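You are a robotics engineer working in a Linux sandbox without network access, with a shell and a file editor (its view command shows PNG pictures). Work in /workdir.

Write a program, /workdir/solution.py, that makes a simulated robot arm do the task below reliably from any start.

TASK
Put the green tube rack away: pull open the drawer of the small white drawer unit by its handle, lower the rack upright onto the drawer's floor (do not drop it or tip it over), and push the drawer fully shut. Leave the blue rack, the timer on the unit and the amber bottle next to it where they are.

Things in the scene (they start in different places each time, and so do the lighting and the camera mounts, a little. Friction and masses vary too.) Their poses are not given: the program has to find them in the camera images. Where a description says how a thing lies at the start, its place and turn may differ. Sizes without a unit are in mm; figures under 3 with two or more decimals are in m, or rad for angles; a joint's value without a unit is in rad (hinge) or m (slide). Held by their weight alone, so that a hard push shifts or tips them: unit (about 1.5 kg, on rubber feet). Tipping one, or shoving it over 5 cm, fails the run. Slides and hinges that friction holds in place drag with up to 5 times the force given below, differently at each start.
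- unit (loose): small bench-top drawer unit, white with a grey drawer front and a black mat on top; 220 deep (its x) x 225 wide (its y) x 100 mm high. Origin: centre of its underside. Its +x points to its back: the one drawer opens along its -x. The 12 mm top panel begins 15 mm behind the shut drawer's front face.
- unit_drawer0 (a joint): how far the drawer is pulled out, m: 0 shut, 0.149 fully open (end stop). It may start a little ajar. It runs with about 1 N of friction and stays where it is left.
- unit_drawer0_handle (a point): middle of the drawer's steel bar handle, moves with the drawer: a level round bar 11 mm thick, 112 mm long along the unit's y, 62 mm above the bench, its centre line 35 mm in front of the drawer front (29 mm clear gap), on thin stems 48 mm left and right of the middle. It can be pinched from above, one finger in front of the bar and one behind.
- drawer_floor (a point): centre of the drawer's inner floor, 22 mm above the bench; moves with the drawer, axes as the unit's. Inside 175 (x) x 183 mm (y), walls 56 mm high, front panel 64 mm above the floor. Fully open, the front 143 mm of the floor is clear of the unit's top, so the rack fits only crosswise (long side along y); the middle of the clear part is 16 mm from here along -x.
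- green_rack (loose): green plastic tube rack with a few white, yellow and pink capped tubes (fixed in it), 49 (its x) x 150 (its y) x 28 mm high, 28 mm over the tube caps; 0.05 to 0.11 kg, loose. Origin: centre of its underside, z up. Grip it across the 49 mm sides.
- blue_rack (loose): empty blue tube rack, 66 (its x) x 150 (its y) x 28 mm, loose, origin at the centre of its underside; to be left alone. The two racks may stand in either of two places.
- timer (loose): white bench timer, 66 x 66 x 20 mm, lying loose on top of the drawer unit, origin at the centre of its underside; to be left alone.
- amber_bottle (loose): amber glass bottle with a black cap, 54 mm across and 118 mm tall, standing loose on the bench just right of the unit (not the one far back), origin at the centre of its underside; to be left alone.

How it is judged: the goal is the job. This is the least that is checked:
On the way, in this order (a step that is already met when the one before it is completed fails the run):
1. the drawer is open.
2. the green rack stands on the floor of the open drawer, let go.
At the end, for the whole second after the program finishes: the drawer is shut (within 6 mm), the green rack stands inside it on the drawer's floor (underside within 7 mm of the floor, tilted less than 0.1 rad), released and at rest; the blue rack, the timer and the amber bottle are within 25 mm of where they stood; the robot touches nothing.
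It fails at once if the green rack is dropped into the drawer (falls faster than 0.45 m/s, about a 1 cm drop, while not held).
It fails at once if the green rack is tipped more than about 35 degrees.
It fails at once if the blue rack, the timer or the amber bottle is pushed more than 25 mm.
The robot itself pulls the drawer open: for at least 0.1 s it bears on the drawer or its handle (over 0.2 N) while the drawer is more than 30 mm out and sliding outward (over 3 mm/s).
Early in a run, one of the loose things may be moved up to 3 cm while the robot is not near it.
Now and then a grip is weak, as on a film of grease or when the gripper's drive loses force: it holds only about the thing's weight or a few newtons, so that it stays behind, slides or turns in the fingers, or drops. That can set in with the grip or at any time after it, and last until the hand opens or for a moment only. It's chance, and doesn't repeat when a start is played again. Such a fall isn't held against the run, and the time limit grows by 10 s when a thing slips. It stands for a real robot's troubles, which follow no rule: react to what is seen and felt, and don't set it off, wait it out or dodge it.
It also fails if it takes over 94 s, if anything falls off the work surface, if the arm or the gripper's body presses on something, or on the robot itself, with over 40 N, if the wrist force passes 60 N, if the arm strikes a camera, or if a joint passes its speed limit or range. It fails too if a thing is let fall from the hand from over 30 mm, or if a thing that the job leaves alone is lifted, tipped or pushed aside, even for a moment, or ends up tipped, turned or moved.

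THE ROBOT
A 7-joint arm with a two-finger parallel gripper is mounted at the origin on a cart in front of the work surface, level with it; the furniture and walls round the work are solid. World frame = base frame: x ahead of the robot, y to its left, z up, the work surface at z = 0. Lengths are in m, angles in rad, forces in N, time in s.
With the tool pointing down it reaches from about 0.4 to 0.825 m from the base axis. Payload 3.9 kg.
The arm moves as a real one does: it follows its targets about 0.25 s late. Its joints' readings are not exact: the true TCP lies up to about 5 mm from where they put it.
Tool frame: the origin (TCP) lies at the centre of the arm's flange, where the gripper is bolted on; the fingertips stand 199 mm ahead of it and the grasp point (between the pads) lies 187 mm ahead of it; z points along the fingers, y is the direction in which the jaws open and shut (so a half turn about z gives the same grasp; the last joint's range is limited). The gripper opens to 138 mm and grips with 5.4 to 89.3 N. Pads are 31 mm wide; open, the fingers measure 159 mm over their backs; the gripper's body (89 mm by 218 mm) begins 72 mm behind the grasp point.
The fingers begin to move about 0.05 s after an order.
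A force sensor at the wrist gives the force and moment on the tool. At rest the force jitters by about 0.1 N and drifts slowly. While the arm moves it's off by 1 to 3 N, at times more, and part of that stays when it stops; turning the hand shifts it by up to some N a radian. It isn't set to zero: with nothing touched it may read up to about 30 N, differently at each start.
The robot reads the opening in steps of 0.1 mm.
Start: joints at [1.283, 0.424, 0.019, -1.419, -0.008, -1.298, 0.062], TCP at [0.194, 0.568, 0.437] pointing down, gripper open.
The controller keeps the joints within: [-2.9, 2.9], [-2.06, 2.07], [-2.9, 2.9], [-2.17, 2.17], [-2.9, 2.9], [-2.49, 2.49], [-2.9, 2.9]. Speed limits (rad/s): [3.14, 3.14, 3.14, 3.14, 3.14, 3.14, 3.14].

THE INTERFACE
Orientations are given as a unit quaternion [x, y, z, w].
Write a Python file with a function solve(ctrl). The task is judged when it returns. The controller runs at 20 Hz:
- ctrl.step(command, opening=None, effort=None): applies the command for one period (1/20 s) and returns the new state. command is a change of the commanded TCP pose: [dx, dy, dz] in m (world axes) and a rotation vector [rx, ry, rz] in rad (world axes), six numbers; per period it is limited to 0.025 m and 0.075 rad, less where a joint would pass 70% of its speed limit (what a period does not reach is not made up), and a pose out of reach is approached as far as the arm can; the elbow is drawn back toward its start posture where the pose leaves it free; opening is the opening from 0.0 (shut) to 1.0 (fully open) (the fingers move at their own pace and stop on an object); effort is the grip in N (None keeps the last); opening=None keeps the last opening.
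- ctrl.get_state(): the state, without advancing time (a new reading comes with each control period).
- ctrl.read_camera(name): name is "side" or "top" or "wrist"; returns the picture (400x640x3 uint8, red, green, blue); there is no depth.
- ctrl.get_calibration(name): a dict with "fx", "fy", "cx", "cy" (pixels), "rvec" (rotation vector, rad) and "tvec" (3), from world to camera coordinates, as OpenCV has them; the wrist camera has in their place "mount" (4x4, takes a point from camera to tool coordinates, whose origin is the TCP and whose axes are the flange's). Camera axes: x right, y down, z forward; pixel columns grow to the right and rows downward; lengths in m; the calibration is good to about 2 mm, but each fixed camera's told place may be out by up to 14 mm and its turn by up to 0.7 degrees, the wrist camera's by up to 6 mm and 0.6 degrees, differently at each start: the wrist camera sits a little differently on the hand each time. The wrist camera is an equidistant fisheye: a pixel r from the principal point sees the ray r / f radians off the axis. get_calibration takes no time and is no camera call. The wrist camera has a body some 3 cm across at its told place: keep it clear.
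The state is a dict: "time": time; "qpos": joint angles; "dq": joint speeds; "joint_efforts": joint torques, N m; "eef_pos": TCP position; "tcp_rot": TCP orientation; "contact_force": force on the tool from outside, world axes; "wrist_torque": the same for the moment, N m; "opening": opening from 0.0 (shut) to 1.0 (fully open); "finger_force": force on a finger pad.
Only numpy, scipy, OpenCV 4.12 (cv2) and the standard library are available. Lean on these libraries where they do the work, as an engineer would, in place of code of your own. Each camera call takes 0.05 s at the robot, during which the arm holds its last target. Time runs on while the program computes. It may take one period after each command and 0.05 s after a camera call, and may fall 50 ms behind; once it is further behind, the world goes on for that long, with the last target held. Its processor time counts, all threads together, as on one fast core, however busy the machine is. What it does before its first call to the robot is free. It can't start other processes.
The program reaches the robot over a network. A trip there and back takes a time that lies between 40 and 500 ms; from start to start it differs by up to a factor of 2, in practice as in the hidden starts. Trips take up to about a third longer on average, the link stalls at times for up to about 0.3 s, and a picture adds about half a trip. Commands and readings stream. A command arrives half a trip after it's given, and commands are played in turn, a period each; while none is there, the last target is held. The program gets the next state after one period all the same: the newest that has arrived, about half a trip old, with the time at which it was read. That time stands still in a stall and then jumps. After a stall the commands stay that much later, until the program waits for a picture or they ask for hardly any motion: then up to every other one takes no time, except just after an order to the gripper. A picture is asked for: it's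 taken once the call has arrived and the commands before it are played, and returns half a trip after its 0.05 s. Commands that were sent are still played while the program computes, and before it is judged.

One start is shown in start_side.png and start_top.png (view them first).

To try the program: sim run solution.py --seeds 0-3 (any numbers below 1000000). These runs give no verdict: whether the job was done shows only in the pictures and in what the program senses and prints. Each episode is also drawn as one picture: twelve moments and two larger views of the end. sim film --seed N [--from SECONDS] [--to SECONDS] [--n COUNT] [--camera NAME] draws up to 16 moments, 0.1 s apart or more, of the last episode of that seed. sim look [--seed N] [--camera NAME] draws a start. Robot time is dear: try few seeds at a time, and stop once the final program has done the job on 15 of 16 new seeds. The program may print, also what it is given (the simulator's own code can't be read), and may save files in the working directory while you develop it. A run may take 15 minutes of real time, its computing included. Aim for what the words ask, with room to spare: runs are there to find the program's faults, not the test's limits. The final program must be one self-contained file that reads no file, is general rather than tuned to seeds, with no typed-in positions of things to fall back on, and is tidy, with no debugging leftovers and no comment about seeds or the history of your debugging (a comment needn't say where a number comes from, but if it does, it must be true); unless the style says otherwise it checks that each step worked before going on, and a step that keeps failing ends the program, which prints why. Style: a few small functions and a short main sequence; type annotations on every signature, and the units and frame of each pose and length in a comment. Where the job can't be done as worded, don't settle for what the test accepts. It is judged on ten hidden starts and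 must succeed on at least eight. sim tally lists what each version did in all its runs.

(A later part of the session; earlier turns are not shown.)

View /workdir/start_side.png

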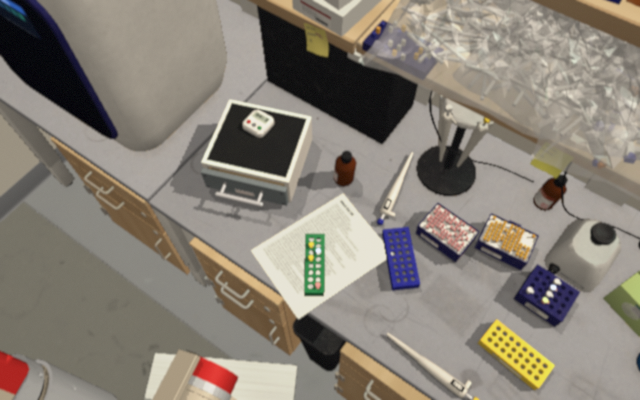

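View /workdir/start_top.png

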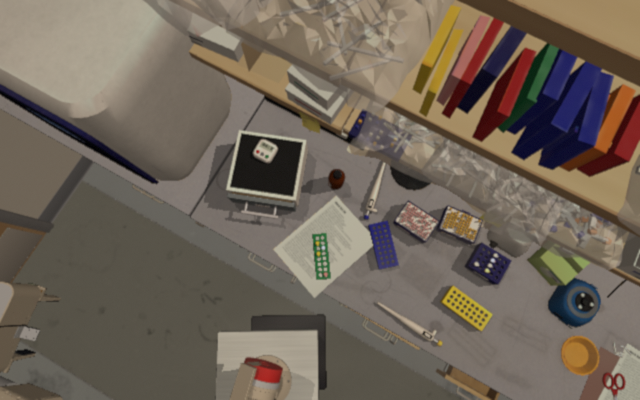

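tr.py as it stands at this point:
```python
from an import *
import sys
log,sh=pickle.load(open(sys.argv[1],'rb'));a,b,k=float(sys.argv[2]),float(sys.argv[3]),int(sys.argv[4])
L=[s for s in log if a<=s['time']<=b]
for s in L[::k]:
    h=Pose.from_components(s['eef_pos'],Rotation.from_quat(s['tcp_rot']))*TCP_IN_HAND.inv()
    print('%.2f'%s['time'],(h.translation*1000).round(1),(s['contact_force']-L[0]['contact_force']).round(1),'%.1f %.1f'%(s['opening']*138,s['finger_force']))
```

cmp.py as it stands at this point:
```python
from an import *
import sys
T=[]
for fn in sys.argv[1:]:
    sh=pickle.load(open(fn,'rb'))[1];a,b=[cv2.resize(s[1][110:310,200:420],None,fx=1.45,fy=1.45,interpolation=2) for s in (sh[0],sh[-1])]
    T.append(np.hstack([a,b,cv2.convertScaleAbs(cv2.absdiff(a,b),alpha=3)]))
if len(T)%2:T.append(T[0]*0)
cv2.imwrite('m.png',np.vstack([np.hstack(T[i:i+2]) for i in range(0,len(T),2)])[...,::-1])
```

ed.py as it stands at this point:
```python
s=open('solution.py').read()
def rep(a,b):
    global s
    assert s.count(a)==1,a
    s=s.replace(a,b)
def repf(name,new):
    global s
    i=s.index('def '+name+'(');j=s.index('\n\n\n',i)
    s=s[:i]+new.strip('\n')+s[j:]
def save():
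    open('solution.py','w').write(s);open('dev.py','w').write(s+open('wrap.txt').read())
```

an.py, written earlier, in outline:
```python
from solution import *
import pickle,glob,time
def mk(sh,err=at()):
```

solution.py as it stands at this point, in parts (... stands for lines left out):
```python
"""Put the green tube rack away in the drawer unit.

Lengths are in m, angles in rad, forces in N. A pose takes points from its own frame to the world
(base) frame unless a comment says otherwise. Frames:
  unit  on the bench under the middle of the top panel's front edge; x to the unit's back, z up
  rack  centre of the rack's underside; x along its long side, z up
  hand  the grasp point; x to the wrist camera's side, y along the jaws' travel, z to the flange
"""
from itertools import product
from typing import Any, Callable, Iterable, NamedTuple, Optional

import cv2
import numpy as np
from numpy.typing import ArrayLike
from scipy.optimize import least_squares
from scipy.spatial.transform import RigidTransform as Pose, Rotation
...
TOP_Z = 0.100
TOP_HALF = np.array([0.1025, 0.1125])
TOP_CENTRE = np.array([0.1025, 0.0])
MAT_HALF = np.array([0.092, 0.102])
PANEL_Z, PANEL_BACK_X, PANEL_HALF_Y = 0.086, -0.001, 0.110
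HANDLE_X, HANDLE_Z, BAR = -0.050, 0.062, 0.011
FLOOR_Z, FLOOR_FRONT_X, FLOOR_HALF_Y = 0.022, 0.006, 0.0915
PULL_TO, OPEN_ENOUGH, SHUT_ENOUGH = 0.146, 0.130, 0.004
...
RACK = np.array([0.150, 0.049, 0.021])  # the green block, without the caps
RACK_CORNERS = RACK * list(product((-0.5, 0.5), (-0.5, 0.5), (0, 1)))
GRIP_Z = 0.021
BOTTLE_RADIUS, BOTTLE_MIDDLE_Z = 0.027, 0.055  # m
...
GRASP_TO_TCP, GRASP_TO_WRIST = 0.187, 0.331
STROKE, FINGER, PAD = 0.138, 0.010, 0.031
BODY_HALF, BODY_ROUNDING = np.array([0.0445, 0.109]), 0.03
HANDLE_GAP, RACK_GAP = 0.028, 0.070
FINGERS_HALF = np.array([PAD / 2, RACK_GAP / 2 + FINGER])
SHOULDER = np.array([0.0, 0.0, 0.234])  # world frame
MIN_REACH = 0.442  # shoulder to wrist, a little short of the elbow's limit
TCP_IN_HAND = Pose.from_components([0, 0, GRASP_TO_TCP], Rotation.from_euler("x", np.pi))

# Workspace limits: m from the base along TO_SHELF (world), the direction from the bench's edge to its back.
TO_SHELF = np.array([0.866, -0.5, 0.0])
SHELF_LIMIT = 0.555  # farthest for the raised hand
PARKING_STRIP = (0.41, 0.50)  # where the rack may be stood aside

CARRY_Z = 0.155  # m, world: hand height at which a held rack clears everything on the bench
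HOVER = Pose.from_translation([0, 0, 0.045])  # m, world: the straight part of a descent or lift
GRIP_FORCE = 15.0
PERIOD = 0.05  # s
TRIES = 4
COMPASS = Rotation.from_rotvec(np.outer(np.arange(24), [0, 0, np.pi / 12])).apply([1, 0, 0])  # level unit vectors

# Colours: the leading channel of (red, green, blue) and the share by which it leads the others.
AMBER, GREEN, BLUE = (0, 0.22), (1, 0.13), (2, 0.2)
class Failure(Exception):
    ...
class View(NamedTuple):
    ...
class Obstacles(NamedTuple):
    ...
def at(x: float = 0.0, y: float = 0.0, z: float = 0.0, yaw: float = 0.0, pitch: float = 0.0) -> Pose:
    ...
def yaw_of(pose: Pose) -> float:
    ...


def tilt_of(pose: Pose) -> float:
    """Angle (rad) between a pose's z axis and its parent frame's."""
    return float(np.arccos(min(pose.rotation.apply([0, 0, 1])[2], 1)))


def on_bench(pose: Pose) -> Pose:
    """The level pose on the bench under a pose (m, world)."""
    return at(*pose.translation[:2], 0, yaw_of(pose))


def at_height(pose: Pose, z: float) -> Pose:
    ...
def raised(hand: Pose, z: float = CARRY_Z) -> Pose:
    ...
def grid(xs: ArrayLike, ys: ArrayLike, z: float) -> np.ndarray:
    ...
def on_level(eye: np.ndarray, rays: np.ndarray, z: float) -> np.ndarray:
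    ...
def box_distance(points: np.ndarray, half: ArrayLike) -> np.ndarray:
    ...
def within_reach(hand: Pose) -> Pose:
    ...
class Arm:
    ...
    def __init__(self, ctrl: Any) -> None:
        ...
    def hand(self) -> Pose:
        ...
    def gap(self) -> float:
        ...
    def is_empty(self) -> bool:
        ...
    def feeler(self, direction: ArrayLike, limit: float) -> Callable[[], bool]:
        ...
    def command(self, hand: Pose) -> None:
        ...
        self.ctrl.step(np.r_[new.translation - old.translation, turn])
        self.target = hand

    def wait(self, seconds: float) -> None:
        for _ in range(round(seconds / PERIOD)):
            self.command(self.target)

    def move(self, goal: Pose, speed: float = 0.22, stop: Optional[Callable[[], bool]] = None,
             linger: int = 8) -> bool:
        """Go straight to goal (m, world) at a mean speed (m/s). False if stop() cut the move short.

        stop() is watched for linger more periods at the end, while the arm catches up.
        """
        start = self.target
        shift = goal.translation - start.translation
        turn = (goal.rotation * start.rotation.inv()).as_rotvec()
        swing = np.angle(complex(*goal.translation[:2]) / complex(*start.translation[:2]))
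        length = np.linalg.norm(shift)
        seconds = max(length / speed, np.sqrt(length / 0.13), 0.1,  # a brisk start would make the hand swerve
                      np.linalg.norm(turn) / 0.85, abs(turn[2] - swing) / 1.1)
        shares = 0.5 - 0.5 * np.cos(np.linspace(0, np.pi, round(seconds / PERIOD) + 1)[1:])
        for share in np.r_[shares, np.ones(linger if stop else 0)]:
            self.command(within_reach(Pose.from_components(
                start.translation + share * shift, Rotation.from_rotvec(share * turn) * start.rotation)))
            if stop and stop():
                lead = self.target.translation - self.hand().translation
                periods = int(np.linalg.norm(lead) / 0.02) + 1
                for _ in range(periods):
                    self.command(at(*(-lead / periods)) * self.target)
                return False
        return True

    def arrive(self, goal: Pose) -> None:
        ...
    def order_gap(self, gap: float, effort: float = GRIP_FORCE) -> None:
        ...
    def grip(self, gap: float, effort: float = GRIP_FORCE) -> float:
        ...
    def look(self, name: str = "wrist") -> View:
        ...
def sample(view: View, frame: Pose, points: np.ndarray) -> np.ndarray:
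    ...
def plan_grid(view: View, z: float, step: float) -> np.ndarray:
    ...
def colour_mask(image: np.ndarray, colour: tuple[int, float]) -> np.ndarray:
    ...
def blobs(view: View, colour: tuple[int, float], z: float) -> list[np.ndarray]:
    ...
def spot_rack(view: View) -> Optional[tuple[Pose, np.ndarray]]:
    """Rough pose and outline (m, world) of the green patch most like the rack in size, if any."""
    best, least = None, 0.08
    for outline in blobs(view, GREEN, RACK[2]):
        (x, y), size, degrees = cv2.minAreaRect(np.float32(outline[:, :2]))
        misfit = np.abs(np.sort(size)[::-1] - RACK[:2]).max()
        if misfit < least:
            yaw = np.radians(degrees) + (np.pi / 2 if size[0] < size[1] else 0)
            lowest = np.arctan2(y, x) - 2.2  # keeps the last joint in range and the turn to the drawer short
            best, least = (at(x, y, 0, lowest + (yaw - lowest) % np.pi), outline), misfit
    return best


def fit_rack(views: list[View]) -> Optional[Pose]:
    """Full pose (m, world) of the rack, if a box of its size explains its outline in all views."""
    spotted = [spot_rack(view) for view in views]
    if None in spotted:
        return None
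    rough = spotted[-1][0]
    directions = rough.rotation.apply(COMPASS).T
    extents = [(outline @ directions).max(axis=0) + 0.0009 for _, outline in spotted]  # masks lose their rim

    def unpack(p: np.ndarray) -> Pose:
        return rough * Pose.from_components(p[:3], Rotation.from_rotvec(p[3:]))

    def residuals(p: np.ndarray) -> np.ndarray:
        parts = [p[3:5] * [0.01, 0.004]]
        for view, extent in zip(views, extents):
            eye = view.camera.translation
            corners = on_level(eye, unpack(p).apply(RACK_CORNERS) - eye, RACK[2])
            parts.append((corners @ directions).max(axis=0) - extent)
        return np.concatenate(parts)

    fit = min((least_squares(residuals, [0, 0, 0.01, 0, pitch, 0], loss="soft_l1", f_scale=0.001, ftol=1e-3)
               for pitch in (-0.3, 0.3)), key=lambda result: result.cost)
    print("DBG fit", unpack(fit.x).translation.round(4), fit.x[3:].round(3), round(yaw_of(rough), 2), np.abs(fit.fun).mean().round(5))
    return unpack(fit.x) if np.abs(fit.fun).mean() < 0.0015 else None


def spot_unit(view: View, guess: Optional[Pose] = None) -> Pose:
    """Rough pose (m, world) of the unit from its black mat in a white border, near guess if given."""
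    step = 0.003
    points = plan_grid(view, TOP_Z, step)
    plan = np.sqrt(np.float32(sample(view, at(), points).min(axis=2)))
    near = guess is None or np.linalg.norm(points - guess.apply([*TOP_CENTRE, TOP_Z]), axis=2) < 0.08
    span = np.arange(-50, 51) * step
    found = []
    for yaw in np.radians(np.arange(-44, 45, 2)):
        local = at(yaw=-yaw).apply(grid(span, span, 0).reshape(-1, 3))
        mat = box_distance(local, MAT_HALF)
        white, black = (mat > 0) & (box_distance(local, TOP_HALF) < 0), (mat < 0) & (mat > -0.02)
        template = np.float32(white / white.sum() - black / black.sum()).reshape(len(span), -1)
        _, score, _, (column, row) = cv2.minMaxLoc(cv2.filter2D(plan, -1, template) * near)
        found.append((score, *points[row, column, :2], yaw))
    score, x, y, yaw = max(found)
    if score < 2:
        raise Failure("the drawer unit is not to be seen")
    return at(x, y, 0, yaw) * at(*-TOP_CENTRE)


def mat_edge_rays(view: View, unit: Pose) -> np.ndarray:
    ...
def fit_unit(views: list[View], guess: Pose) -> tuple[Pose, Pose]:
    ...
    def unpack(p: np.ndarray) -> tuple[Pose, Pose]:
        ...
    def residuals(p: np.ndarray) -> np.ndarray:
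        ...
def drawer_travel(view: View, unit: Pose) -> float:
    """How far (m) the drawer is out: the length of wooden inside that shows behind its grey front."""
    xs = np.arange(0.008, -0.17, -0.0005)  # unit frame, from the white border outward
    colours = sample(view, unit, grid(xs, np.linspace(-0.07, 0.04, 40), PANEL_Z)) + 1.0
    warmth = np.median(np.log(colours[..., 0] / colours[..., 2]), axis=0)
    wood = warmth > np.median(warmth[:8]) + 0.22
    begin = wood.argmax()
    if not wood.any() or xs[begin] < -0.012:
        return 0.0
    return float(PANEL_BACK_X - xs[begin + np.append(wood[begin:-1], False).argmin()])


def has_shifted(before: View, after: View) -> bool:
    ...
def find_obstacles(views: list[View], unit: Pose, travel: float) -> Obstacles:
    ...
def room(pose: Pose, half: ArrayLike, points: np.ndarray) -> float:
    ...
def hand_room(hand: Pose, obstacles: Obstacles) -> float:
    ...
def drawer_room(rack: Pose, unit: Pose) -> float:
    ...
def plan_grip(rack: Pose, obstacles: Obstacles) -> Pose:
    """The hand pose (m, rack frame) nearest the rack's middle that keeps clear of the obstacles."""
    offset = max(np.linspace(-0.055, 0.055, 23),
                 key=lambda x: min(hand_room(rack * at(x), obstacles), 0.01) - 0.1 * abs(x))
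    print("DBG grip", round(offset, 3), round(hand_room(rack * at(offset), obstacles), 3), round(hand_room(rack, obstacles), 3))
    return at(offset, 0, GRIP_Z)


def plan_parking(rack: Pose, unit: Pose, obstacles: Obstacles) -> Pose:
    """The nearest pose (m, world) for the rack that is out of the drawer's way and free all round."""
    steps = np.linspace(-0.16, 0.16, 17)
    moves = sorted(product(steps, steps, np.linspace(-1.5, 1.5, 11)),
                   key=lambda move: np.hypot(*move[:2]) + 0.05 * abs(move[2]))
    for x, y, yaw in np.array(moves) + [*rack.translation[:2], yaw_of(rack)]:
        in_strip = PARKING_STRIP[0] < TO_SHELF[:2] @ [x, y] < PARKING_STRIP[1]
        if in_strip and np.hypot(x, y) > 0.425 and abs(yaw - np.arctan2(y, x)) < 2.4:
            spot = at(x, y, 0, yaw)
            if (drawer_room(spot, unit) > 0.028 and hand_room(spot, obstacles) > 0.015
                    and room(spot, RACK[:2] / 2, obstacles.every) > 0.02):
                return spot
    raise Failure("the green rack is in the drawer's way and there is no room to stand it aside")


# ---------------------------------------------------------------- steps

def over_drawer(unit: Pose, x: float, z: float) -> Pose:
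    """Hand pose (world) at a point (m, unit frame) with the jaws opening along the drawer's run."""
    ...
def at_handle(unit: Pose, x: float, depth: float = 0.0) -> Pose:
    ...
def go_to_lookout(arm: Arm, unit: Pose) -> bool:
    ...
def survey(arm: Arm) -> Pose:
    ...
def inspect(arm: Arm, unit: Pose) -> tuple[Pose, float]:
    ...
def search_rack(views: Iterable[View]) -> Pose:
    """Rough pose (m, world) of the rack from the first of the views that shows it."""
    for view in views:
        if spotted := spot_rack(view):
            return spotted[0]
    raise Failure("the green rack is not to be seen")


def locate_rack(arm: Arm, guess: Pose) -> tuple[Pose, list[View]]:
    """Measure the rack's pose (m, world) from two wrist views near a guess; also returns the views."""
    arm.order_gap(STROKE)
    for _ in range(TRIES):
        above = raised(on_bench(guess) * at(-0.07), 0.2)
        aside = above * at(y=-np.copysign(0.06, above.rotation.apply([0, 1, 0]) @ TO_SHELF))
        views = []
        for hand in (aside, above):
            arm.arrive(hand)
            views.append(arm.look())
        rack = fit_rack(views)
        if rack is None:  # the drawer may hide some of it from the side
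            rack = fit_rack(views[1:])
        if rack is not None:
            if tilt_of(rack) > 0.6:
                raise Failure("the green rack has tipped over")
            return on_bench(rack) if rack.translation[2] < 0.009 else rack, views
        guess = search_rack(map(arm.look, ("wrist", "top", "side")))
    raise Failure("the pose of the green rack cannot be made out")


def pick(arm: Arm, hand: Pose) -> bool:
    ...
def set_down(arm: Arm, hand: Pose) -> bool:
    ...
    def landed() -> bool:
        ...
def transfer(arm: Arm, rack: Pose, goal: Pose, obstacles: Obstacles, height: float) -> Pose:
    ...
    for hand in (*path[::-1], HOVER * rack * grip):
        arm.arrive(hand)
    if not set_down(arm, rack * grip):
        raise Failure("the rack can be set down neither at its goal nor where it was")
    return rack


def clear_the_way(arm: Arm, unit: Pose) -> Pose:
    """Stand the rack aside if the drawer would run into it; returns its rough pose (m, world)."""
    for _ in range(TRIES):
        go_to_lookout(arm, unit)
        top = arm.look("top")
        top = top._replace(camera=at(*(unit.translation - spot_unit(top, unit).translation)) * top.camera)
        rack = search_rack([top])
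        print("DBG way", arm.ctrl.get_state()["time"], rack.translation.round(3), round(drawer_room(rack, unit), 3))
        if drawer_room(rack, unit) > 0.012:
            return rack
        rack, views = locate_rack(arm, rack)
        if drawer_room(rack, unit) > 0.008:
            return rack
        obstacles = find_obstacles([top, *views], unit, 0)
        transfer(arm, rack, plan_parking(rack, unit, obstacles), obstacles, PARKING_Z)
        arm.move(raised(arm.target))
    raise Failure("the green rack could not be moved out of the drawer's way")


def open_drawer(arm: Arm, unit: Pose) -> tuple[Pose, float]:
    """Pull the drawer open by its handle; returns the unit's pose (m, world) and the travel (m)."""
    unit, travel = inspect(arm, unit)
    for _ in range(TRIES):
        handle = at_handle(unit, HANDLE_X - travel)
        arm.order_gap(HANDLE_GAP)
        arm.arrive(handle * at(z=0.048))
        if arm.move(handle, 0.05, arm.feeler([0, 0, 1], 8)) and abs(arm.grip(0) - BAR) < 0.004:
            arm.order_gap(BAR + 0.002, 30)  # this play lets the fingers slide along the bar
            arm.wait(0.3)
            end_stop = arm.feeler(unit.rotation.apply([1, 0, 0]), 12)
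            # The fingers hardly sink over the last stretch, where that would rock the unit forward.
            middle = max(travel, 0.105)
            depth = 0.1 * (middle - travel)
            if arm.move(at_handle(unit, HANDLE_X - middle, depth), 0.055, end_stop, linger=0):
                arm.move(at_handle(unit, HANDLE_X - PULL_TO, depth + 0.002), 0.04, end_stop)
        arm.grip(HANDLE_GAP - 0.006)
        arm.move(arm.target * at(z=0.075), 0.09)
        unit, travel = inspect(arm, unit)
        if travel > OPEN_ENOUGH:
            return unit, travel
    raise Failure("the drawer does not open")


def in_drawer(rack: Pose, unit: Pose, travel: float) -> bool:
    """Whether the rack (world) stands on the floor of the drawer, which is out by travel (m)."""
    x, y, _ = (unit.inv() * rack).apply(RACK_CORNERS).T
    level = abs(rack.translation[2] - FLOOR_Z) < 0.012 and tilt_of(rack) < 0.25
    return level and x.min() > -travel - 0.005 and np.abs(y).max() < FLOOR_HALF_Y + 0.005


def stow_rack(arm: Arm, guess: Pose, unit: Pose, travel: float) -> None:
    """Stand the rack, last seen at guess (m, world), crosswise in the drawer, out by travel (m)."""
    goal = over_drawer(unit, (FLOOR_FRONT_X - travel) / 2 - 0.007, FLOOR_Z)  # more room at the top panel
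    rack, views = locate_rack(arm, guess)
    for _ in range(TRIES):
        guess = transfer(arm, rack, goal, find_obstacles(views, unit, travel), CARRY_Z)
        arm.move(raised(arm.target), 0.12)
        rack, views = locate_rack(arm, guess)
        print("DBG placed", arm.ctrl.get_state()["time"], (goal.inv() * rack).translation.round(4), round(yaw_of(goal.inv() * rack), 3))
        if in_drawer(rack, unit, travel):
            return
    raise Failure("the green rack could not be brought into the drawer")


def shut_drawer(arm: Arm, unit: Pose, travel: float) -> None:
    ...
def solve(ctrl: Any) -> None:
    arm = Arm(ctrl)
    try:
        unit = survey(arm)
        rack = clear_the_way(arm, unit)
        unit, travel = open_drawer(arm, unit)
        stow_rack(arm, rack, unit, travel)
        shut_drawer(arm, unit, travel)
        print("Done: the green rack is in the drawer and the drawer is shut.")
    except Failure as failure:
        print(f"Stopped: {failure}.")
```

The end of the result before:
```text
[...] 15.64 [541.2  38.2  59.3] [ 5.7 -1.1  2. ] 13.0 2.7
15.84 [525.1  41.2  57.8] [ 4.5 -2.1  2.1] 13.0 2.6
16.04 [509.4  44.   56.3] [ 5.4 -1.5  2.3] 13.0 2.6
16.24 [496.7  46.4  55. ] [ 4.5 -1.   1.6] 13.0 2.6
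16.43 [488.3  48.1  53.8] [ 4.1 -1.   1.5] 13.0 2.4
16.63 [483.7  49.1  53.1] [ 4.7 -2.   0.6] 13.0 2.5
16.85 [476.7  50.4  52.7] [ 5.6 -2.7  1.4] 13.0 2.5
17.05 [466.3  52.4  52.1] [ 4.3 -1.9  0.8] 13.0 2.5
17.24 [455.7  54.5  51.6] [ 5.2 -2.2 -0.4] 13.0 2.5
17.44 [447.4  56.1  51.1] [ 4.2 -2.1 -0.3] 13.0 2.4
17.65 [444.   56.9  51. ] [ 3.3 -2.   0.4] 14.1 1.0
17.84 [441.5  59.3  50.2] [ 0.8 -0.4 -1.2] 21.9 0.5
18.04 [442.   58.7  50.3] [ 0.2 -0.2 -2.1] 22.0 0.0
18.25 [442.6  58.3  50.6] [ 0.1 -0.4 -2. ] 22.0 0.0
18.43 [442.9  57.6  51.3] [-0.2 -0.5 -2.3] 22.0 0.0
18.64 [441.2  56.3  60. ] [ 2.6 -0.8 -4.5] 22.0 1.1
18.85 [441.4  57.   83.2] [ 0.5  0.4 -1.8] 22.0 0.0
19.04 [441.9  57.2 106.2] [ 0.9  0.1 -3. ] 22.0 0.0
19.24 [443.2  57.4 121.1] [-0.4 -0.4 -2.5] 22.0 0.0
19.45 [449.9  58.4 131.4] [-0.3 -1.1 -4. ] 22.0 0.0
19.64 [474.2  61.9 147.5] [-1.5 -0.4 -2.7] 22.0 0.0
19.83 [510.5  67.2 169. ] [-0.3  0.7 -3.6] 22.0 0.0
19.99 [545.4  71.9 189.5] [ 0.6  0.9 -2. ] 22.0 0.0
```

```bash
cd /workdir; python3 tr.py data/r_183556.pkl 12.8 19.4 3; python3 cmp.py data/r_231062.pkl data/r_183556.pkl
```

View /workdir/m.png

```text
12.81 [495.   -5.4  74.5] [0. 0. 0.] 28.0 0.0
12.96 [494.9  -5.1  67.3] [-0.4  0.7  0.4] 28.0 0.0
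13.12 [494.9  -4.9  64.1] [-0.3  0.4  0.9] 28.0 0.0
13.25 [495.   -4.6  63.3] [-0.2  0.6  0.6] 28.0 0.0
13.42 [494.9  -4.2  62.8] [-0.4  0.8  0.5] 13.2 0.0
13.57 [495.7  -4.3  62.8] [-0.6  0.4  2. ] 10.7 15.0
13.71 [495.6  -4.3  62.7] [-0.4  0.4  3. ] 10.7 15.0
13.86 [495.7  -4.3  62.3] [-0.2  0.1  0.9] 11.6 0.0
14.02 [494.8  -4.6  61.5] [-0.9  0.5 -0.6] 13.0 0.0
14.17 [494.7  -4.8  61.5] [-0.6  0.3 -0.1] 13.0 0.0
14.31 [494.9  -4.8  61.5] [-0.7  0.5  0.5] 13.0 0.0
14.46 [494.6  -4.8  60.9] [ 1.9  0.1 -1.4] 13.0 0.9
14.61 [491.4  -4.9  61.2] [ 4.7 -0.4 -3.4] 13.0 2.2
14.76 [484.8  -5.   61.2] [ 4.2  0.5 -2.2] 13.0 2.3
14.92 [476.8  -4.3  61.1] [ 5.1 -1.  -0.6] 13.0 2.5
15.05 [468.7  -3.4  61. ] [ 5.5 -1.5  2.4] 13.0 2.5
15.21 [457.7  -1.9  60.5] [ 4.  -2.4  5.3] 13.0 2.6
15.37 [444.8   0.   59.3] [ 4.4 -1.3  5.3] 13.0 2.5
15.51 [433.4   1.6  58.2] [ 4.8 -0.5  5.4] 13.0 2.5
15.67 [421.3   3.1  57. ] [ 4.1 -0.5  5.7] 13.0 2.4
15.80 [412.2   4.3  56. ] [ 5.1 -0.6  4.5] 13.0 2.4
15.97 [402.3   5.7  54.7] [ 4.7 -1.   4.5] 13.0 2.4
16.11 [397.    6.8  53.3] [ 4.4 -1.2  3.8] 13.0 2.4
16.26 [393.    7.4  52.9] [ 4.4 -1.5  3.9] 13.0 2.2
16.42 [390.    7.8  52.9] [ 4.8 -1.9  3.7] 13.0 2.3
16.56 [385.6   8.3  53.1] [ 4.6 -1.9  1.5] 13.0 2.4
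16.72 [378.2   9.2  53.4] [ 4.9 -1.1 -2.8] 13.0 2.7
16.86 [369.9  11.5  53.4] [ 3.7 -0.2  0.3] 13.0 2.5
17.02 [361.   12.3  53. ] [3.8 1.1 3. ] 13.0 2.2
17.17 [354.2  13.2  52.4] [ 4.7 -0.2  2.6] 13.0 2.2
17.31 [350.3  13.6  51.4] [4.7 0.5 2.2] 13.0 2.1
17.47 [348.6  13.7  50.8] [4.6 0.9 2.4] 13.0 2.1
17.61 [347.7  13.8  50.6] [3.9 0.4 2.1] 14.1 0.6
17.76 [343.9  13.5  50. ] [0.1 0.7 0.6] 21.6 0.0
17.92 [344.   13.3  50.1] [0.2 1.  0.6] 22.0 0.0
18.06 [344.6  13.2  50. ] [0.5 0.7 0.7] 22.0 0.0
18.15 [344.9  13.2  49.9] [0.1 0.6 0.6] 22.0 0.0
18.15 [344.9  13.2  49.9] [0.1 0.6 0.6] 22.0 0.0
18.50 [345.1  13.1  49.8] [0.  0.3 0.5] 22.0 0.0
18.66 [347.5  13.2  51.1] [-0.3  0.5  0.4] 22.0 0.0
18.81 [349.3  13.4  59.8] [0.1 0.2 0.2] 22.0 0.0
18.97 [353.7  15.   76.6] [-0.1  1.   0.3] 22.0 0.0
19.12 [357.8  15.7  94.7] [-0.2  0.6 -0.1] 22.0 0.0
19.26 [361.   15.6 109.5] [-0.5  1.   1. ] 22.0 0.0
```

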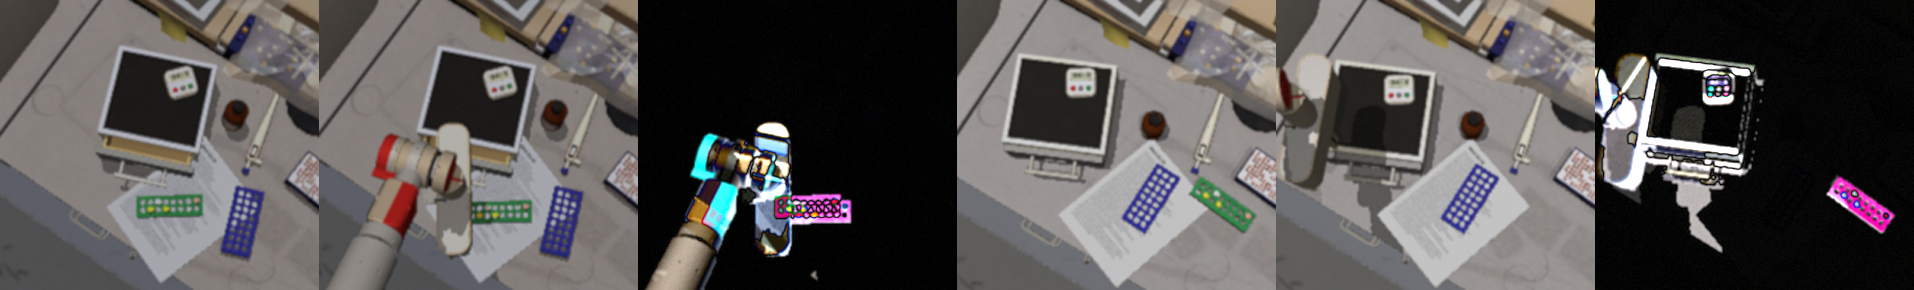

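```bash
cd /workdir; python3 - <<'E'
from ed import *
import ed
i=ed.s.index('# Workspace limits');j=ed.s.index('\n\n',i)
rep(ed.s[i:j],'''# Workspace limits: m, bench frame.
BENCH = Pose.from_rotation(Rotation.from_euler("z", -np.pi / 6))
TO_SHELF = BENCH.rotation.apply([1, 0, 0])  # the frame's x axis in the world
SHELF_LIMIT = 0.555  # largest x of the raised hand
PARKING_X, PARKING_Y = (0.41, 0.51), (-0.08, 0.44)  # where a free spot for the rack is sought''')
rep('  unit  on the','  bench the world frame turned so that x runs from the bench\'s front edge to its shelf\n  unit  on the')
rep('HOVER = Pose','HOP_Z = 0.07  # m, world: the same for a short hop away from the drawer\nHOVER = Pose')
repf('plan_parking','''
def plan_parking(rack: Pose, unit: Pose, obstacles: Obstacles) -> Pose:
    """The nearest pose (m, world) for the rack that is out of the drawer's way and free all round."""
    places = BENCH.apply(grid(np.linspace(*PARKING_X, 8), np.linspace(*PARKING_Y, 36), 0).reshape(-1, 3))
    options = sorted(product(places, np.linspace(-1.5, 1.5, 11)),
                     key=lambda option: np.linalg.norm(option[0] - rack.translation) + 0.05 * abs(option[1]))
    for (x, y, _), turn in options:
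        spot = rack_at(x, y, yaw_of(rack) + turn)
        if (np.hypot(x, y) > 0.425 and room(spot, RACK[:2] / 2, obstacles.every) > 0.02
                and drawer_room(spot, unit) > 0.02 and hand_room(spot, obstacles) > 0.015
                and abs(yaw_of(rack) + turn - np.arctan2(y, x)) < 2.4):  # the last joint's range
            return spot
    raise Failure("the green rack is in the drawer's way and there is no room to stand it aside")
'''.replace('rack_at(x, y, ','at(x, y, 0, '))
rep('''             linger: int = 8) -> bool:''','''             linger: int = 8, early_drop: float = 0.0) -> bool:''')
rep('''while the arm catches up.
''','''while the arm catches up.
        early_drop (m) is a part of the move's descent that is made mostly at its beginning.
''')
rep('''            self.command(within_reach(Pose.from_components(
                start.translation + share * shift, Rotation.from_rotvec(share * turn) * start.rotation)))''','''            place = start.translation + share * shift - [0, 0, early_drop * (np.sqrt(share) - share)]
            attitude = Rotation.from_rotvec(share * turn) * start.rotation
            self.command(within_reach(Pose.from_components(place, attitude)))''')
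rep('speed: float = 0.22','speed: float = 0.26')
repf('locate_rack','''
def locate_rack(arm: Arm, guess: Pose) -> tuple[Pose, View]:
    """Measure the rack's pose (m, world) from above a guess; also returns that view."""
    arm.order_gap(STROKE)
    for _ in range(TRIES):
        above = raised(on_bench(guess) * at(-0.07), 0.2)
        arm.arrive(above)
        view = arm.look()
        rack = fit_rack([view])
        if rack is not None and not (stands_at(rack, 0) or stands_at(rack, FLOOR_Z)):  # make sure in stereo
            arm.arrive(above * at(y=-np.copysign(0.06, above.rotation.apply([0, 1, 0]) @ TO_SHELF)))
            stereo = fit_rack([arm.look(), view])
            rack = rack if stereo is None else stereo
        if rack is None:
            guess = search_rack(map(arm.look, ("wrist", "top", "side")))
        elif tilt_of(rack) > 0.6:
            raise Failure("the green rack has tipped over")
        else:
            return on_bench(rack) if rack.translation[2] < 0.01 else rack, view
    raise Failure("the pose of the green rack cannot be made out")
''')
rep('def on_bench(','''def stands_at(pose: Pose, z: float) -> bool:
    """Whether a measured pose (world) is level and at height z (m), as closely as can be seen."""
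    return abs(pose.translation[2] - z) < 0.01 and tilt_of(pose) < 0.2


def on_bench(''')
rep('''    level = abs(rack.translation[2] - FLOOR_Z) < 0.012 and tilt_of(rack) < 0.25
    return level and''','''    return stands_at(rack, FLOOR_Z) and''')
repf('clear_the_way','''
def clear_the_way(arm: Arm, unit: Pose, travel: float) -> Pose:
    """Stand the rack aside if the drawer would run into it; returns its rough pose (m, world)."""
    top = arm.look("top")
    top = top._replace(camera=at(*(unit.translation - spot_unit(top, unit).translation)) * top.camera)
    rack = search_rack([top])
    print("DBG way", arm.ctrl.get_state()["time"], rack.translation.round(3), round(drawer_room(rack, unit), 3))
    if drawer_room(rack, unit) > 0.015:
        return rack
    for _ in range(TRIES):
        rack, view = locate_rack(arm, rack)
        if drawer_room(rack, unit) > 0.006:
            return rack
        obstacles = find_obstacles([top, view], unit, travel)
        spot = plan_parking(rack, unit, obstacles)
        print("DBG park", spot.translation.round(3), round(yaw_of(spot), 2))
        is_near = np.linalg.norm(spot.translation - rack.translation) < 0.12
        rack = transfer(arm, rack, spot, obstacles, HOP_Z if is_near else CARRY_Z)
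    raise Failure("the green rack could not be moved out of the drawer's way")
''')
rep('''    arm.order_gap(STROKE)
''','''    if arm.target.translation[2] < CARRY_Z:
        arm.move(raised(arm.target))
    arm.order_gap(STROKE)
''')
rep('        arm.move(raised(arm.target), 0.12)\n','')
ed.s=ed.s.replace('rack, views = locate','rack, view = locate')
rep('find_obstacles(views, unit, travel)','find_obstacles([view], unit, travel)')
repf('open_drawer','''
def open_drawer(arm: Arm, unit: Pose, travel: float) -> tuple[Pose, float]:
    """Pull the drawer open by its handle; returns the unit's new pose (m, world) and the travel (m)."""
    for _ in range(TRIES):
        handle = at_handle(unit, HANDLE_X - travel)
        arm.order_gap(HANDLE_GAP)
        arm.arrive(handle * at(z=0.065))
        if arm.move(handle, 0.06, arm.feeler([0, 0, 1], 8)) and abs(arm.grip(0) - BAR) < 0.004:
            arm.order_gap(BAR + 0.002, 30)  # this play lets the fingers slide down the bar
            arm.wait(0.3)
            end_stop = arm.feeler(unit.rotation.apply([1, 0, 0]), 12)
            depth = 0.1 * max(PULL_TO - travel, 0)
            arm.move(at_handle(unit, HANDLE_X - PULL_TO, depth), 0.042, end_stop, early_drop=depth)
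        arm.grip(HANDLE_GAP - 0.005)
        arm.move(arm.target * at(z=0.075), 0.08)
        unit, travel = inspect(arm, unit)
        if travel > OPEN_ENOUGH:
            return unit, travel
    raise Failure("the drawer does not open")
''')
rep('''        unit = survey(arm)
        rack = clear_the_way(arm, unit)
        unit, travel = open_drawer(arm, unit)''','''        unit, travel = inspect(arm, survey(arm))
        rack = clear_the_way(arm, unit, travel)
        unit, travel = open_drawer(arm, unit, travel)''')
save()
E
python3 -m pyflakes solution.py 2>&1|head -3
python3 - <<'E'
from an import *
for fn in sorted(glob.glob('data/r_*')):
    sh=[s for s in pickle.load(open(fn,'rb'))[1]];w=[s for s in sh if s[0]=='wrist']
    if len(w)<8:continue
    u,e=fit_unit([mk(w[0]),mk(w[1])],spot_unit(mk(sh[0])));print(fn)
    fit_rack([mk(w[5],e)]);fit_rack([mk(w[-2],e)])
E
sim run dev.py --seeds 103,106,107 > o2.txt; cat o2.txt;python3 tr.py data/r_183556.pkl 13 18 4
```

```text
data/r_131354.pkl
DBG fit [ 3.760e-01 -2.955e-01  2.000e-04] [-0.14  -0.052  0.002] -0.83 0.0005
DBG fit [0.5637 0.0326 0.0218] [ 0.115 -0.001  0.006] -1.75 0.00056
data/r_149281.pkl
DBG fit [ 0.33   -0.4248  0.0017] [ 0.066 -0.014  0.004] -1.61 0.00043
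DBG fit [ 0.4945 -0.0646  0.0225] [-0.117  0.028  0.006] -1.8 0.00038
data/r_153777.pkl
DBG fit [ 4.636e-01 -3.046e-01  4.000e-04] [-0.165 -0.056  0.006] -1.9 0.00047
DBG fit [ 0.5472 -0.0347  0.0226] [ 0.139 -0.     0.002] -1.78 0.00041
data/r_154637.pkl
DBG fit [ 0.4368 -0.2572 -0.0031] [ 0.074 -0.048  0.001] -1.36 0.00053
DBG fit [ 0.4568 -0.0394  0.0219] [-0.052  0.003  0.004] -1.81 0.00041
data/r_173068.pkl
DBG fit [ 0.5867 -0.2012  0.0007] [-0.002  0.033  0.016] -2.22 0.00043
DBG fit [0.4466 0.0618 0.0244] [ 0.151  0.064 -0.006] -1.85 0.00048
data/r_174888.pkl
DBG fit [ 0.4547 -0.3672  0.0012] [ 0.04  -0.063 -0.   ] -0.14 0.00043
DBG fit [0.4435 0.0532 0.0208] [-0.118  0.043  0.003] -1.67 0.00042
data/r_175074.pkl
DBG fit [ 0.5241 -0.1833 -0.0025] [-0.04  -0.016 -0.019] -0.12 0.00052
DBG fit [ 0.5432 -0.011   0.0218] [ 0.097 -0.021  0.01 ] -1.75 0.00047
data/r_176853.pkl
DBG fit [ 0.5619 -0.1428 -0.0013] [-0.005  0.005 -0.008] -0.73 0.0006
DBG fit [0.5131 0.0596 0.022 ] [-0.119  0.005 -0.002] -1.81 0.00041
data/r_183556.pkl
DBG fit [0.4571 0.0035 0.0211] [-0.133  0.041  0.002] -1.7 0.00048
data/r_211102.pkl
DBG fit [ 0.5653 -0.1421 -0.0013] [ 0.075 -0.034 -0.006] 0.11 0.00041
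DBG fit [0.4563 0.0536 0.0197] [-0.115 -0.044 -0.001] -1.71 0.0005
data/r_225054.pkl
DBG fit [ 0.3643 -0.2163 -0.003 ] [ 0.135 -0.03   0.006] -1.88 0.00051
DBG fit [ 0.517  -0.0224  0.0236] [-0.089  0.038  0.002] -1.77 0.0004
data/r_234889.pkl
DBG fit [ 0.4287 -0.2191 -0.0012] [-0.074 -0.002 -0.005] -0.77 0.00049
DBG fit [0.5574 0.0106 0.0224] [ 0.143 -0.001  0.002] -1.79 0.00045
seed 103: ran (54.99 s, 2.17 s of it while the program computed)
  peaks (forces smoothed over 0.04 s; joint_speed as a share of its limit): {'wrist_N': 18.91, 'joint_speed': 0.42}
  printed:
    DBG mount [-0.0026 -0.0022  0.0016] [0.0033 0.0036 0.001 ]
    DBG inspect 9.425 [ 0.5469 -0.0108  0.    ] -0.126 0.0
    DBG way 9.9917 [ 0.422 -0.397  0.   ] 0.211
    DBG inspect 22.0833 [ 0.5471 -0.0107  0.    ] -0.125 0.143
    DBG fit [ 4.223e-01 -3.976e-01 -2.000e-04] [-0.093  0.003 -0.003] -2.2 0.0004
    DBG grip 0.0 0.105 0.105
    DBG iou 0.9832680432906181
    DBG set down [-0.0014 -0.0013  0.0014]
    DBG fit [4.70e-01 4.00e-04 2.04e-02] [-0.132 -0.005 -0.001] -1.7 0.00055
    DBG placed 42.6667 [-0.0014 -0.0023 -0.0016] -0.004
    DBG pushed -0.0016
    DBG inspect 53.4583 [ 0.547  -0.0106  0.    ] -0.125 0.0
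    Done: the green rack is in the drawer and the drawer is shut.
    data/r_183556.pkl q4min -2.1311724356925565 q7 1.8978624233161725
seed 106: ran (69.67 s, 2.42 s of it while the program computed)
  peaks (forces smoothed over 0.04 s; joint_speed as a share of its limit): {'wrist_N': 20.98, 'joint_speed': 0.43}
  printed:
    DBG mount [0.0005 0.     0.0048] [0.0013 0.004  0.0008]
    DBG inspect 9.4333 [ 0.6156 -0.0364  0.    ] -0.204 0.0065
    DBG way 9.9583 [ 0.458 -0.129  0.   ] -0.024
    DBG fit [ 0.4593 -0.1324 -0.0027] [-0.113  0.007 -0.005] -1.69 0.00055
    DBG park [ 0.449 -0.214  0.   ] -1.69
    DBG grip 0.0 0.012 0.012
    DBG iou 0.9792692227691882
    DBG set down [-0.0019 -0.0005  0.0007]
    DBG fit [ 0.4447 -0.2131 -0.0032] [-0.117  0.012 -0.003] -1.7 0.00048
    DBG inspect 38.5583 [ 0.6158 -0.0372  0.    ] -0.204 0.1425
    DBG fit [ 0.4485 -0.2143 -0.0022] [ 0.144  0.016 -0.001] -1.7 0.00042
    DBG grip 0.0 0.026 0.026
    DBG iou 0.9738656737001793
    DBG set down [-0.0021 -0.0005  0.001 ]
    DBG fit [ 0.5433 -0.0222  0.0205] [0.107 0.002 0.01 ] -1.78 0.00043
    DBG placed 57.35 [ 0.      0.0012 -0.0015] 0.006
    DBG pushed -0.0001
    DBG inspect 68.1333 [ 0.6163 -0.0371  0.    ] -0.204 0.0
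    Done: the green rack is in the drawer and the drawer is shut.
    data/r_218286.pkl q4min -2.1317483698558344 q7 1.9146583176041698
seed 107: ran (73.39 s, 3.08 s of it while the program computed)
  peaks (forces smoothed over 0.04 s; joint_speed as a share of its limit): {'wrist_N': 17.77, 'joint_speed': 0.44}
  printed:
    DBG mount [-0.0009 -0.      0.0005] [-0.0028  0.0068  0.0012]
    DBG inspect 9.7417 [ 0.5472 -0.104   0.    ] -0.141 0.0285
    DBG way 10.3417 [ 0.413 -0.18   0.   ] -0.024
    DBG fit [ 0.4127 -0.1823 -0.0019] [0.115 0.018 0.004] -1.47 0.00043
    DBG park [0.538 0.112 0.   ] -1.47
    DBG grip -0.055 -0.01 -0.023
    DBG iou 0.9861168765278354
    DBG set down [-0.002  -0.     -0.0009]
    DBG fit [0.5358 0.1109 0.0006] [ 0.022 -0.005  0.009] -1.47 0.00042
    DBG inspect 42.0667 [ 0.5475 -0.1046  0.    ] -0.142 0.143
    DBG fit [0.5376 0.111  0.0025] [0.136 0.007 0.002] -1.47 0.00036
    DBG grip 0.0 0.045 0.045
    DBG iou 0.9897523484201537
    DBG set down [-0.002  -0.0002 -0.0016]
    DBG fit [ 0.4712 -0.094   0.0224] [-0.119 -0.008 -0.004] -1.71 0.00054
    DBG placed 61.1833 [ 0.0003 -0.0016  0.0004] -0.003
    DBG pushed -0.0015
    DBG inspect 71.7917 [ 0.548  -0.1048  0.    ] -0.142 0.0
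    Done: the green rack is in the drawer and the drawer is shut.
    data/r_231062.pkl q4min -2.1280316838820053 q7 1.869747600793724
seed 103 drawn, picture: /workdir/pics/film_28_103.png
seed 106 drawn, picture: /workdir/pics/film_28_106.png
seed 107 drawn, picture: /workdir/pics/film_28_107.png
3 run
13.04 [495.8  -5.9  65.6] [0. 0. 0.] 28.0 0.0
13.23 [495.8  -5.6  64. ] [-0.3  0.1  0.1] 28.0 0.0
13.44 [495.8  -5.3  63.6] [-0.5 -0.1  0.9] 10.7 15.0
13.64 [495.7  -5.3  63.5] [-1.  -0.1  4. ] 10.7 15.0
13.83 [496.   -5.3  63.2] [-0.  -0.7  0.5] 11.6 0.0
14.03 [496.   -5.6  62.7] [-1.  -0.4 -0.1] 13.0 0.0
14.23 [496.1  -5.9  62.5] [-0.8 -0.4 -0.5] 13.0 0.0
14.43 [495.1  -5.9  61.7] [-0.4 -0.5 -0.1] 13.0 0.0
14.64 [494.7  -5.7  60.7] [ 1.2 -0.9  1.3] 13.0 0.7
14.84 [492.6  -5.5  60.7] [ 4.1 -0.6  1.3] 13.0 2.4
15.04 [487.3  -4.9  60.5] [ 5.7 -0.6  4.7] 13.0 2.5
15.23 [479.6  -4.2  59.4] [ 4.7 -0.6  4.9] 13.0 2.5
15.43 [470.4  -3.2  58.2] [ 4.5 -1.1  5.1] 13.0 2.5
15.63 [459.   -1.9  57. ] [ 4.2 -0.4  4.7] 13.0 2.4
15.82 [447.5  -0.6  55.9] [ 5.4 -1.1  4. ] 13.0 2.4
16.04 [433.7   1.2  54.6] [ 5.  -2.2  4.1] 13.0 2.4
16.24 [420.9   2.9  53.7] [ 4.5 -1.6  3.8] 13.0 2.3
16.43 [409.2   4.4  52.8] [ 4.8 -1.5  3.2] 13.0 2.2
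16.64 [395.8   6.2  51.8] [ 4.8 -1.2  2.3] 13.0 2.1
16.84 [384.6   7.6  51.2] [ 4.8 -1.4  3.2] 13.0 2.2
17.04 [374.    8.9  50.6] [ 4.6 -1.   2. ] 13.0 2.2
17.23 [364.2  10.2  50. ] [ 4.6 -1.3  2.2] 13.0 2.1
17.44 [356.4  11.2  50.2] [ 4.6 -1.4  1.3] 13.0 2.0
17.63 [352.3  11.7  50.8] [ 4.4 -1.7  1.5] 13.0 2.1
17.84 [349.4  12.   50.1] [ 4.5 -1.3  1.6] 13.0 2.0
```

```bash
cd /workdir; cat > pk.py <<'E'
from an import *
import sys
for fn in sys.argv[1:]:
    log=pickle.load(open(fn,'rb'))[0];F=np.array([s['contact_force'] for s in log]);F-=np.median(F,0);n=np.linalg.norm(F,axis=1);out=[]
    for i in range(len(n)):
        if n[i]>9 and n[i]==n[max(i-20,0):i+20].max():out.append('t%.1f z%.0f gap%.0f %s'%(log[i]['time'],log[i]['eef_pos'][2]*1000-187,log[i]['opening']*138,F[i].round(0)))
    print(fn,out)
E
python3 pk.py data/r_{183556,218286,231062}.pkl
```

View /workdir/pics/film_28_107.png

```text
data/r_183556.pkl ['t38.9 z44 gap48 [-3.  1. 11.]', 't47.6 z56 gap0 [-6.  1.  7.]', 't50.3 z49 gap0 [-13.   2.  14.]']
data/r_218286.pkl ['t22.9 z22 gap48 [-3.  3. 21.]', 't53.6 z44 gap48 [-3.  1. 10.]', 't65.2 z48 gap0 [-8.  2.  9.]']
data/r_231062.pkl ['t26.7 z20 gap48 [-3.  1. 19.]', 't57.2 z42 gap48 [-3.  1. 11.]', 't68.6 z46 gap0 [-10.   3.  12.]']
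```

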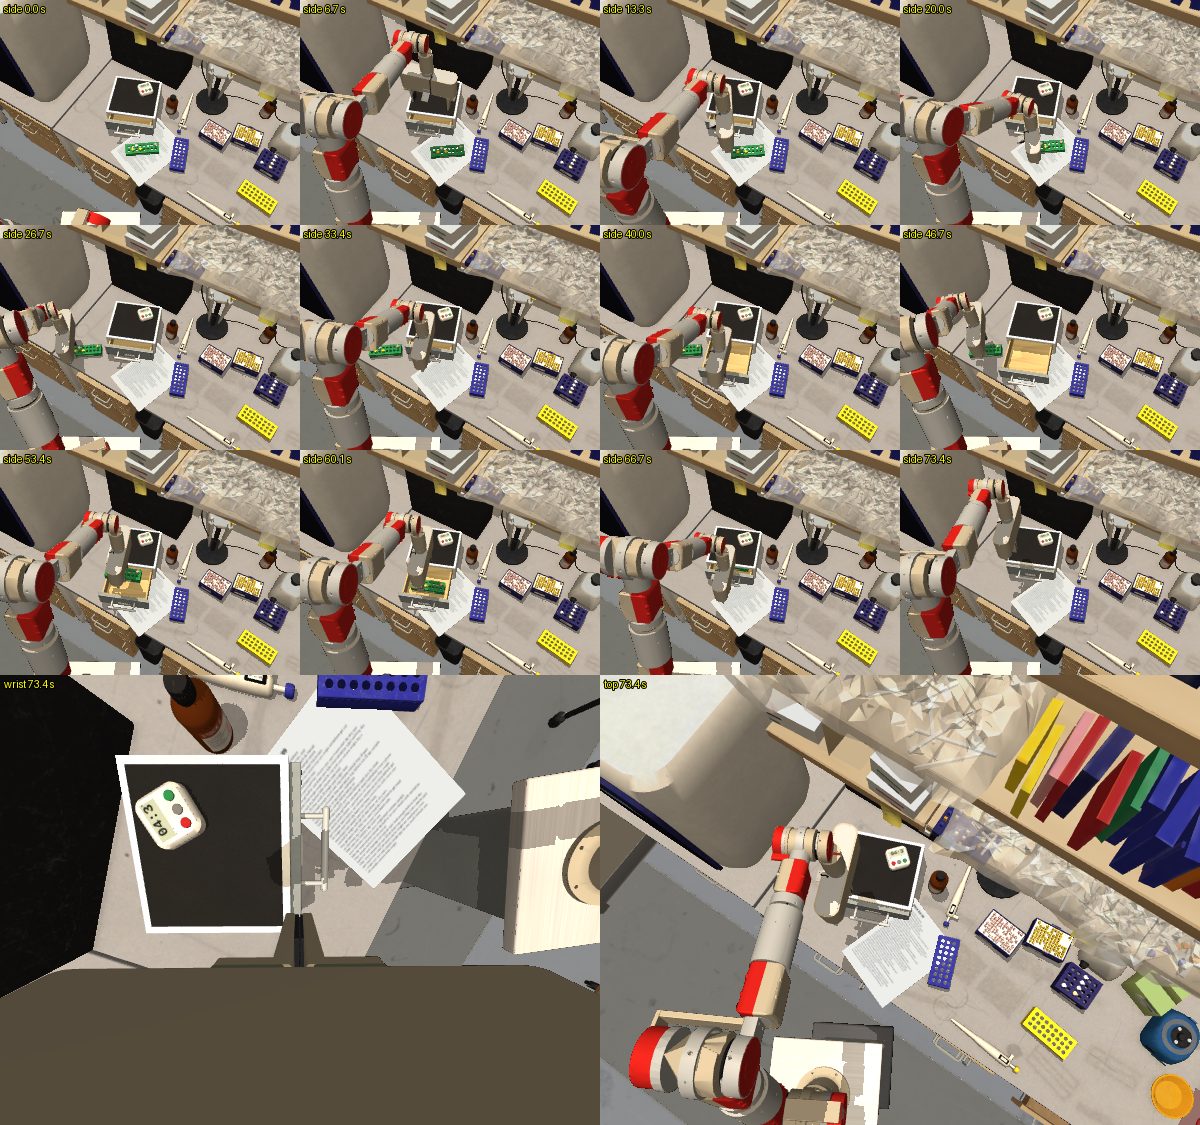

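```bash
cd /workdir; python3 - <<'E'
from ed import *
rep('+ 0.0009 for','+ 0.0006 for')
rep('p[3:5] * [0.01, 0.004]','p[3:5] * [0.015, 0.004]')
rep('return on_bench(rack) if rack','return on_bench(rack * at(z=RACK[2] / 2)) if rack')
rep('np.log(colours[..., 0] / colours[..., 2])','np.log(colours[..., :2].max(axis=2) / colours[..., 2])')
rep('''warmth > np.median(warmth[:8]) + 0.22''','''warmth > np.median(warmth[:8]) + 0.22  # also true of the rack standing on it''')
save()
E
cat > inj.txt <<'E'

_transfer=transfer;_done=[]
def transfer(arm,rack,goal,obs,h):
    cmd=arm.command
    def command(hand):
        if not _done and goal.translation[2]>.01 and abs(arm.gap()-.048)<.002 and arm.hand().translation[2]>.12 and np.linalg.norm((arm.hand().translation-goal.translation)[:2])<DROP:
            _done.append(0);print('INJECT',arm.ctrl.get_state()['time'])
        if _done and len(_done)<8:
            _done.append(0);st=arm.ctrl.step;arm.ctrl.step=lambda c:st(c,.37 if len(_done)<8 else 0.);cmd(hand);arm.ctrl.step=st
        else:cmd(hand)
    arm.command=command
    try:return _transfer(arm,rack,goal,obs,h)
    finally:arm.command=cmd
E
for p in "104 0.19" "105 0.13" "104 0.07" "20 0.035"; do set -- $p; (cat dev.py inj.txt; echo "DROP=$2") > drop.py; sim run drop.py --seeds $1 | grep -v -e mount -e way -e iou; done
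```

```text
seed 104: ran (70.28 s, 2.54 s of it while the program computed)
  peaks (forces smoothed over 0.04 s; joint_speed as a share of its limit): {'wrist_N': 10.63, 'joint_speed': 0.42}
  printed:
    DBG inspect 9.25 [ 0.5905 -0.0374  0.    ] -0.202 0.0125
    DBG inspect 21.2333 [ 0.5901 -0.0374  0.    ] -0.202 0.142
    DBG fit [ 0.3623 -0.2163 -0.0051] [0.013 0.01  0.007] -1.88 0.00061
    DBG grip 0.0 0.067 0.067
    INJECT 32.1667
    DBG fit [ 0.4778 -0.0385  0.0434] [ 0.046 -0.317  0.005] -1.78 0.00071
    DBG fit [ 0.4788 -0.0377  0.0509] [ 0.022 -0.424  0.017] -1.78 0.00071
    DBG placed 36.75 [ 0.0226 -0.034   0.0289] 0.004
    DBG grip 0.0 -0.04 -0.04
    DBG PICK FAILED 0.017994766681203662
    DBG fit [ 0.4547 -0.0378  0.045 ] [-0.029 -0.338 -0.019] -1.74 0.00052
    DBG fit [ 0.4557 -0.0374  0.0498] [-0.018 -0.408 -0.017] -1.74 0.00093
    DBG placed 47.075 [ 0.0269 -0.0567  0.0278] 0.023
    DBG grip 0.005 -0.042 -0.042
    DBG PICK FAILED 0.017025817706061926
    DBG fit [ 0.4333 -0.0369  0.0462] [ 0.009 -0.354  0.004] -1.74 0.0006
    DBG fit [ 0.4343 -0.0369  0.0502] [ 0.026 -0.405  0.008] -1.74 0.00088
    DBG placed 57.875 [ 0.0307 -0.0778  0.0282] 0.039
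    DBG grip -0.005 -0.04 -0.044
    DBG PICK FAILED 0.0004152638464893153
    DBG fit [ 0.4331 -0.0248  0.0304] [ 0.343  0.005 -0.007] -1.68 0.00059
    DBG fit [ 0.4333 -0.0252  0.031 ] [ 0.377 -0.005 -0.004] -1.68 0.00066
    DBG placed 68.6833 [ 0.0195 -0.081   0.009 ] 0.085
    Stopped: the green rack could not be brought into the drawer.
    data/r_225054.pkl q4min -2.1297499498319454 q7 2.3128417528240455
seed 104 drawn, picture: /workdir/pics/film_29_104.png
1 run
seed 105: ran (49.04 s, 2.18 s of it while the program computed)
  peaks (forces smoothed over 0.04 s; joint_speed as a share of its limit): {'wrist_N': 15.51, 'joint_speed': 0.43}
  printed:
    DBG inspect 9.4333 [0.6394 0.0211 0.    ] -0.184 0.02
    DBG inspect 21.5833 [0.6389 0.021  0.    ] -0.184 0.1425
    DBG fit [ 0.3764 -0.295  -0.0015] [-0.133 -0.036 -0.001] -0.81 0.0005
    DBG grip 0.0 0.022 0.022
    INJECT 33.9333
    DBG fit [0.5356 0.0316 0.0212] [ 0.036 -0.007 -0.004] -1.6 0.00056
    DBG placed 36.8083 [ 0.0085 -0.0282 -0.0008] 0.149
    DBG pushed -0.0031
    DBG inspect 47.475 [0.6396 0.0209 0.    ] -0.184 0.0
    Done: the green rack is in the drawer and the drawer is shut.
    data/r_131354.pkl q4min -2.1083952065084093 q7 1.9790510645397041
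seed 105 drawn, picture: /workdir/pics/film_30_105.png
1 run
seed 104: ran (47.48 s, 2.13 s of it while the program computed)
  peaks (forces smoothed over 0.04 s; joint_speed as a share of its limit): {'wrist_N': 12.34, 'joint_speed': 0.42}
  printed:
    DBG inspect 9.3083 [ 0.5911 -0.0372  0.    ] -0.202 0.0125
    DBG inspect 21.2417 [ 0.5911 -0.0379  0.    ] -0.202 0.1425
    DBG fit [ 0.3627 -0.2171 -0.006 ] [ 0.054 -0.075 -0.   ] -1.87 0.00063
    DBG grip 0.0 0.067 0.067
    INJECT 32.5167
    DBG fit [ 0.5365 -0.0286  0.0194] [-0.052  0.012  0.004] -1.79 0.00059
    DBG placed 35.0667 [ 0.0018  0.0199 -0.0026] -0.018
    DBG pushed -0.0003
    DBG inspect 45.925 [ 0.591  -0.0379  0.    ] -0.201 0.0
    Done: the green rack is in the drawer and the drawer is shut.
    data/r_225054.pkl q4min -2.132173200633349 q7 1.9103964577240062
seed 104 drawn, picture: /workdir/pics/film_31_104.png
1 run
seed 20: ran (47.86 s, 2.17 s of it while the program computed)
  peaks (forces smoothed over 0.04 s; joint_speed as a share of its limit): {'wrist_N': 12.48, 'joint_speed': 0.44}
  printed:
    DBG inspect 9.3833 [ 0.5297 -0.0567  0.    ] -0.234 0.012
    DBG inspect 21.4833 [ 0.5297 -0.0568  0.    ] -0.234 0.142
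    DBG fit [ 0.4348 -0.2562 -0.0034] [-0.099  0.001  0.001] -1.36 0.00044
    DBG grip 0.0 0.026 0.026
    INJECT 32.8083
    DBG fit [ 0.4537 -0.0406  0.0201] [ 0.122 -0.039  0.001] -1.8 0.00049
    DBG placed 35.3 [ 0.0018 -0.0027 -0.0019] 0.001
    DBG pushed -0.0009
    DBG inspect 46.3 [ 0.5292 -0.0578  0.    ] -0.236 0.0
    Done: the green rack is in the drawer and the drawer is shut.
    data/r_154637.pkl q4min -2.1326220374636278 q7 1.9252776019395126
seed 20 drawn, picture: /workdir/pics/film_32_20.png
1 run
```

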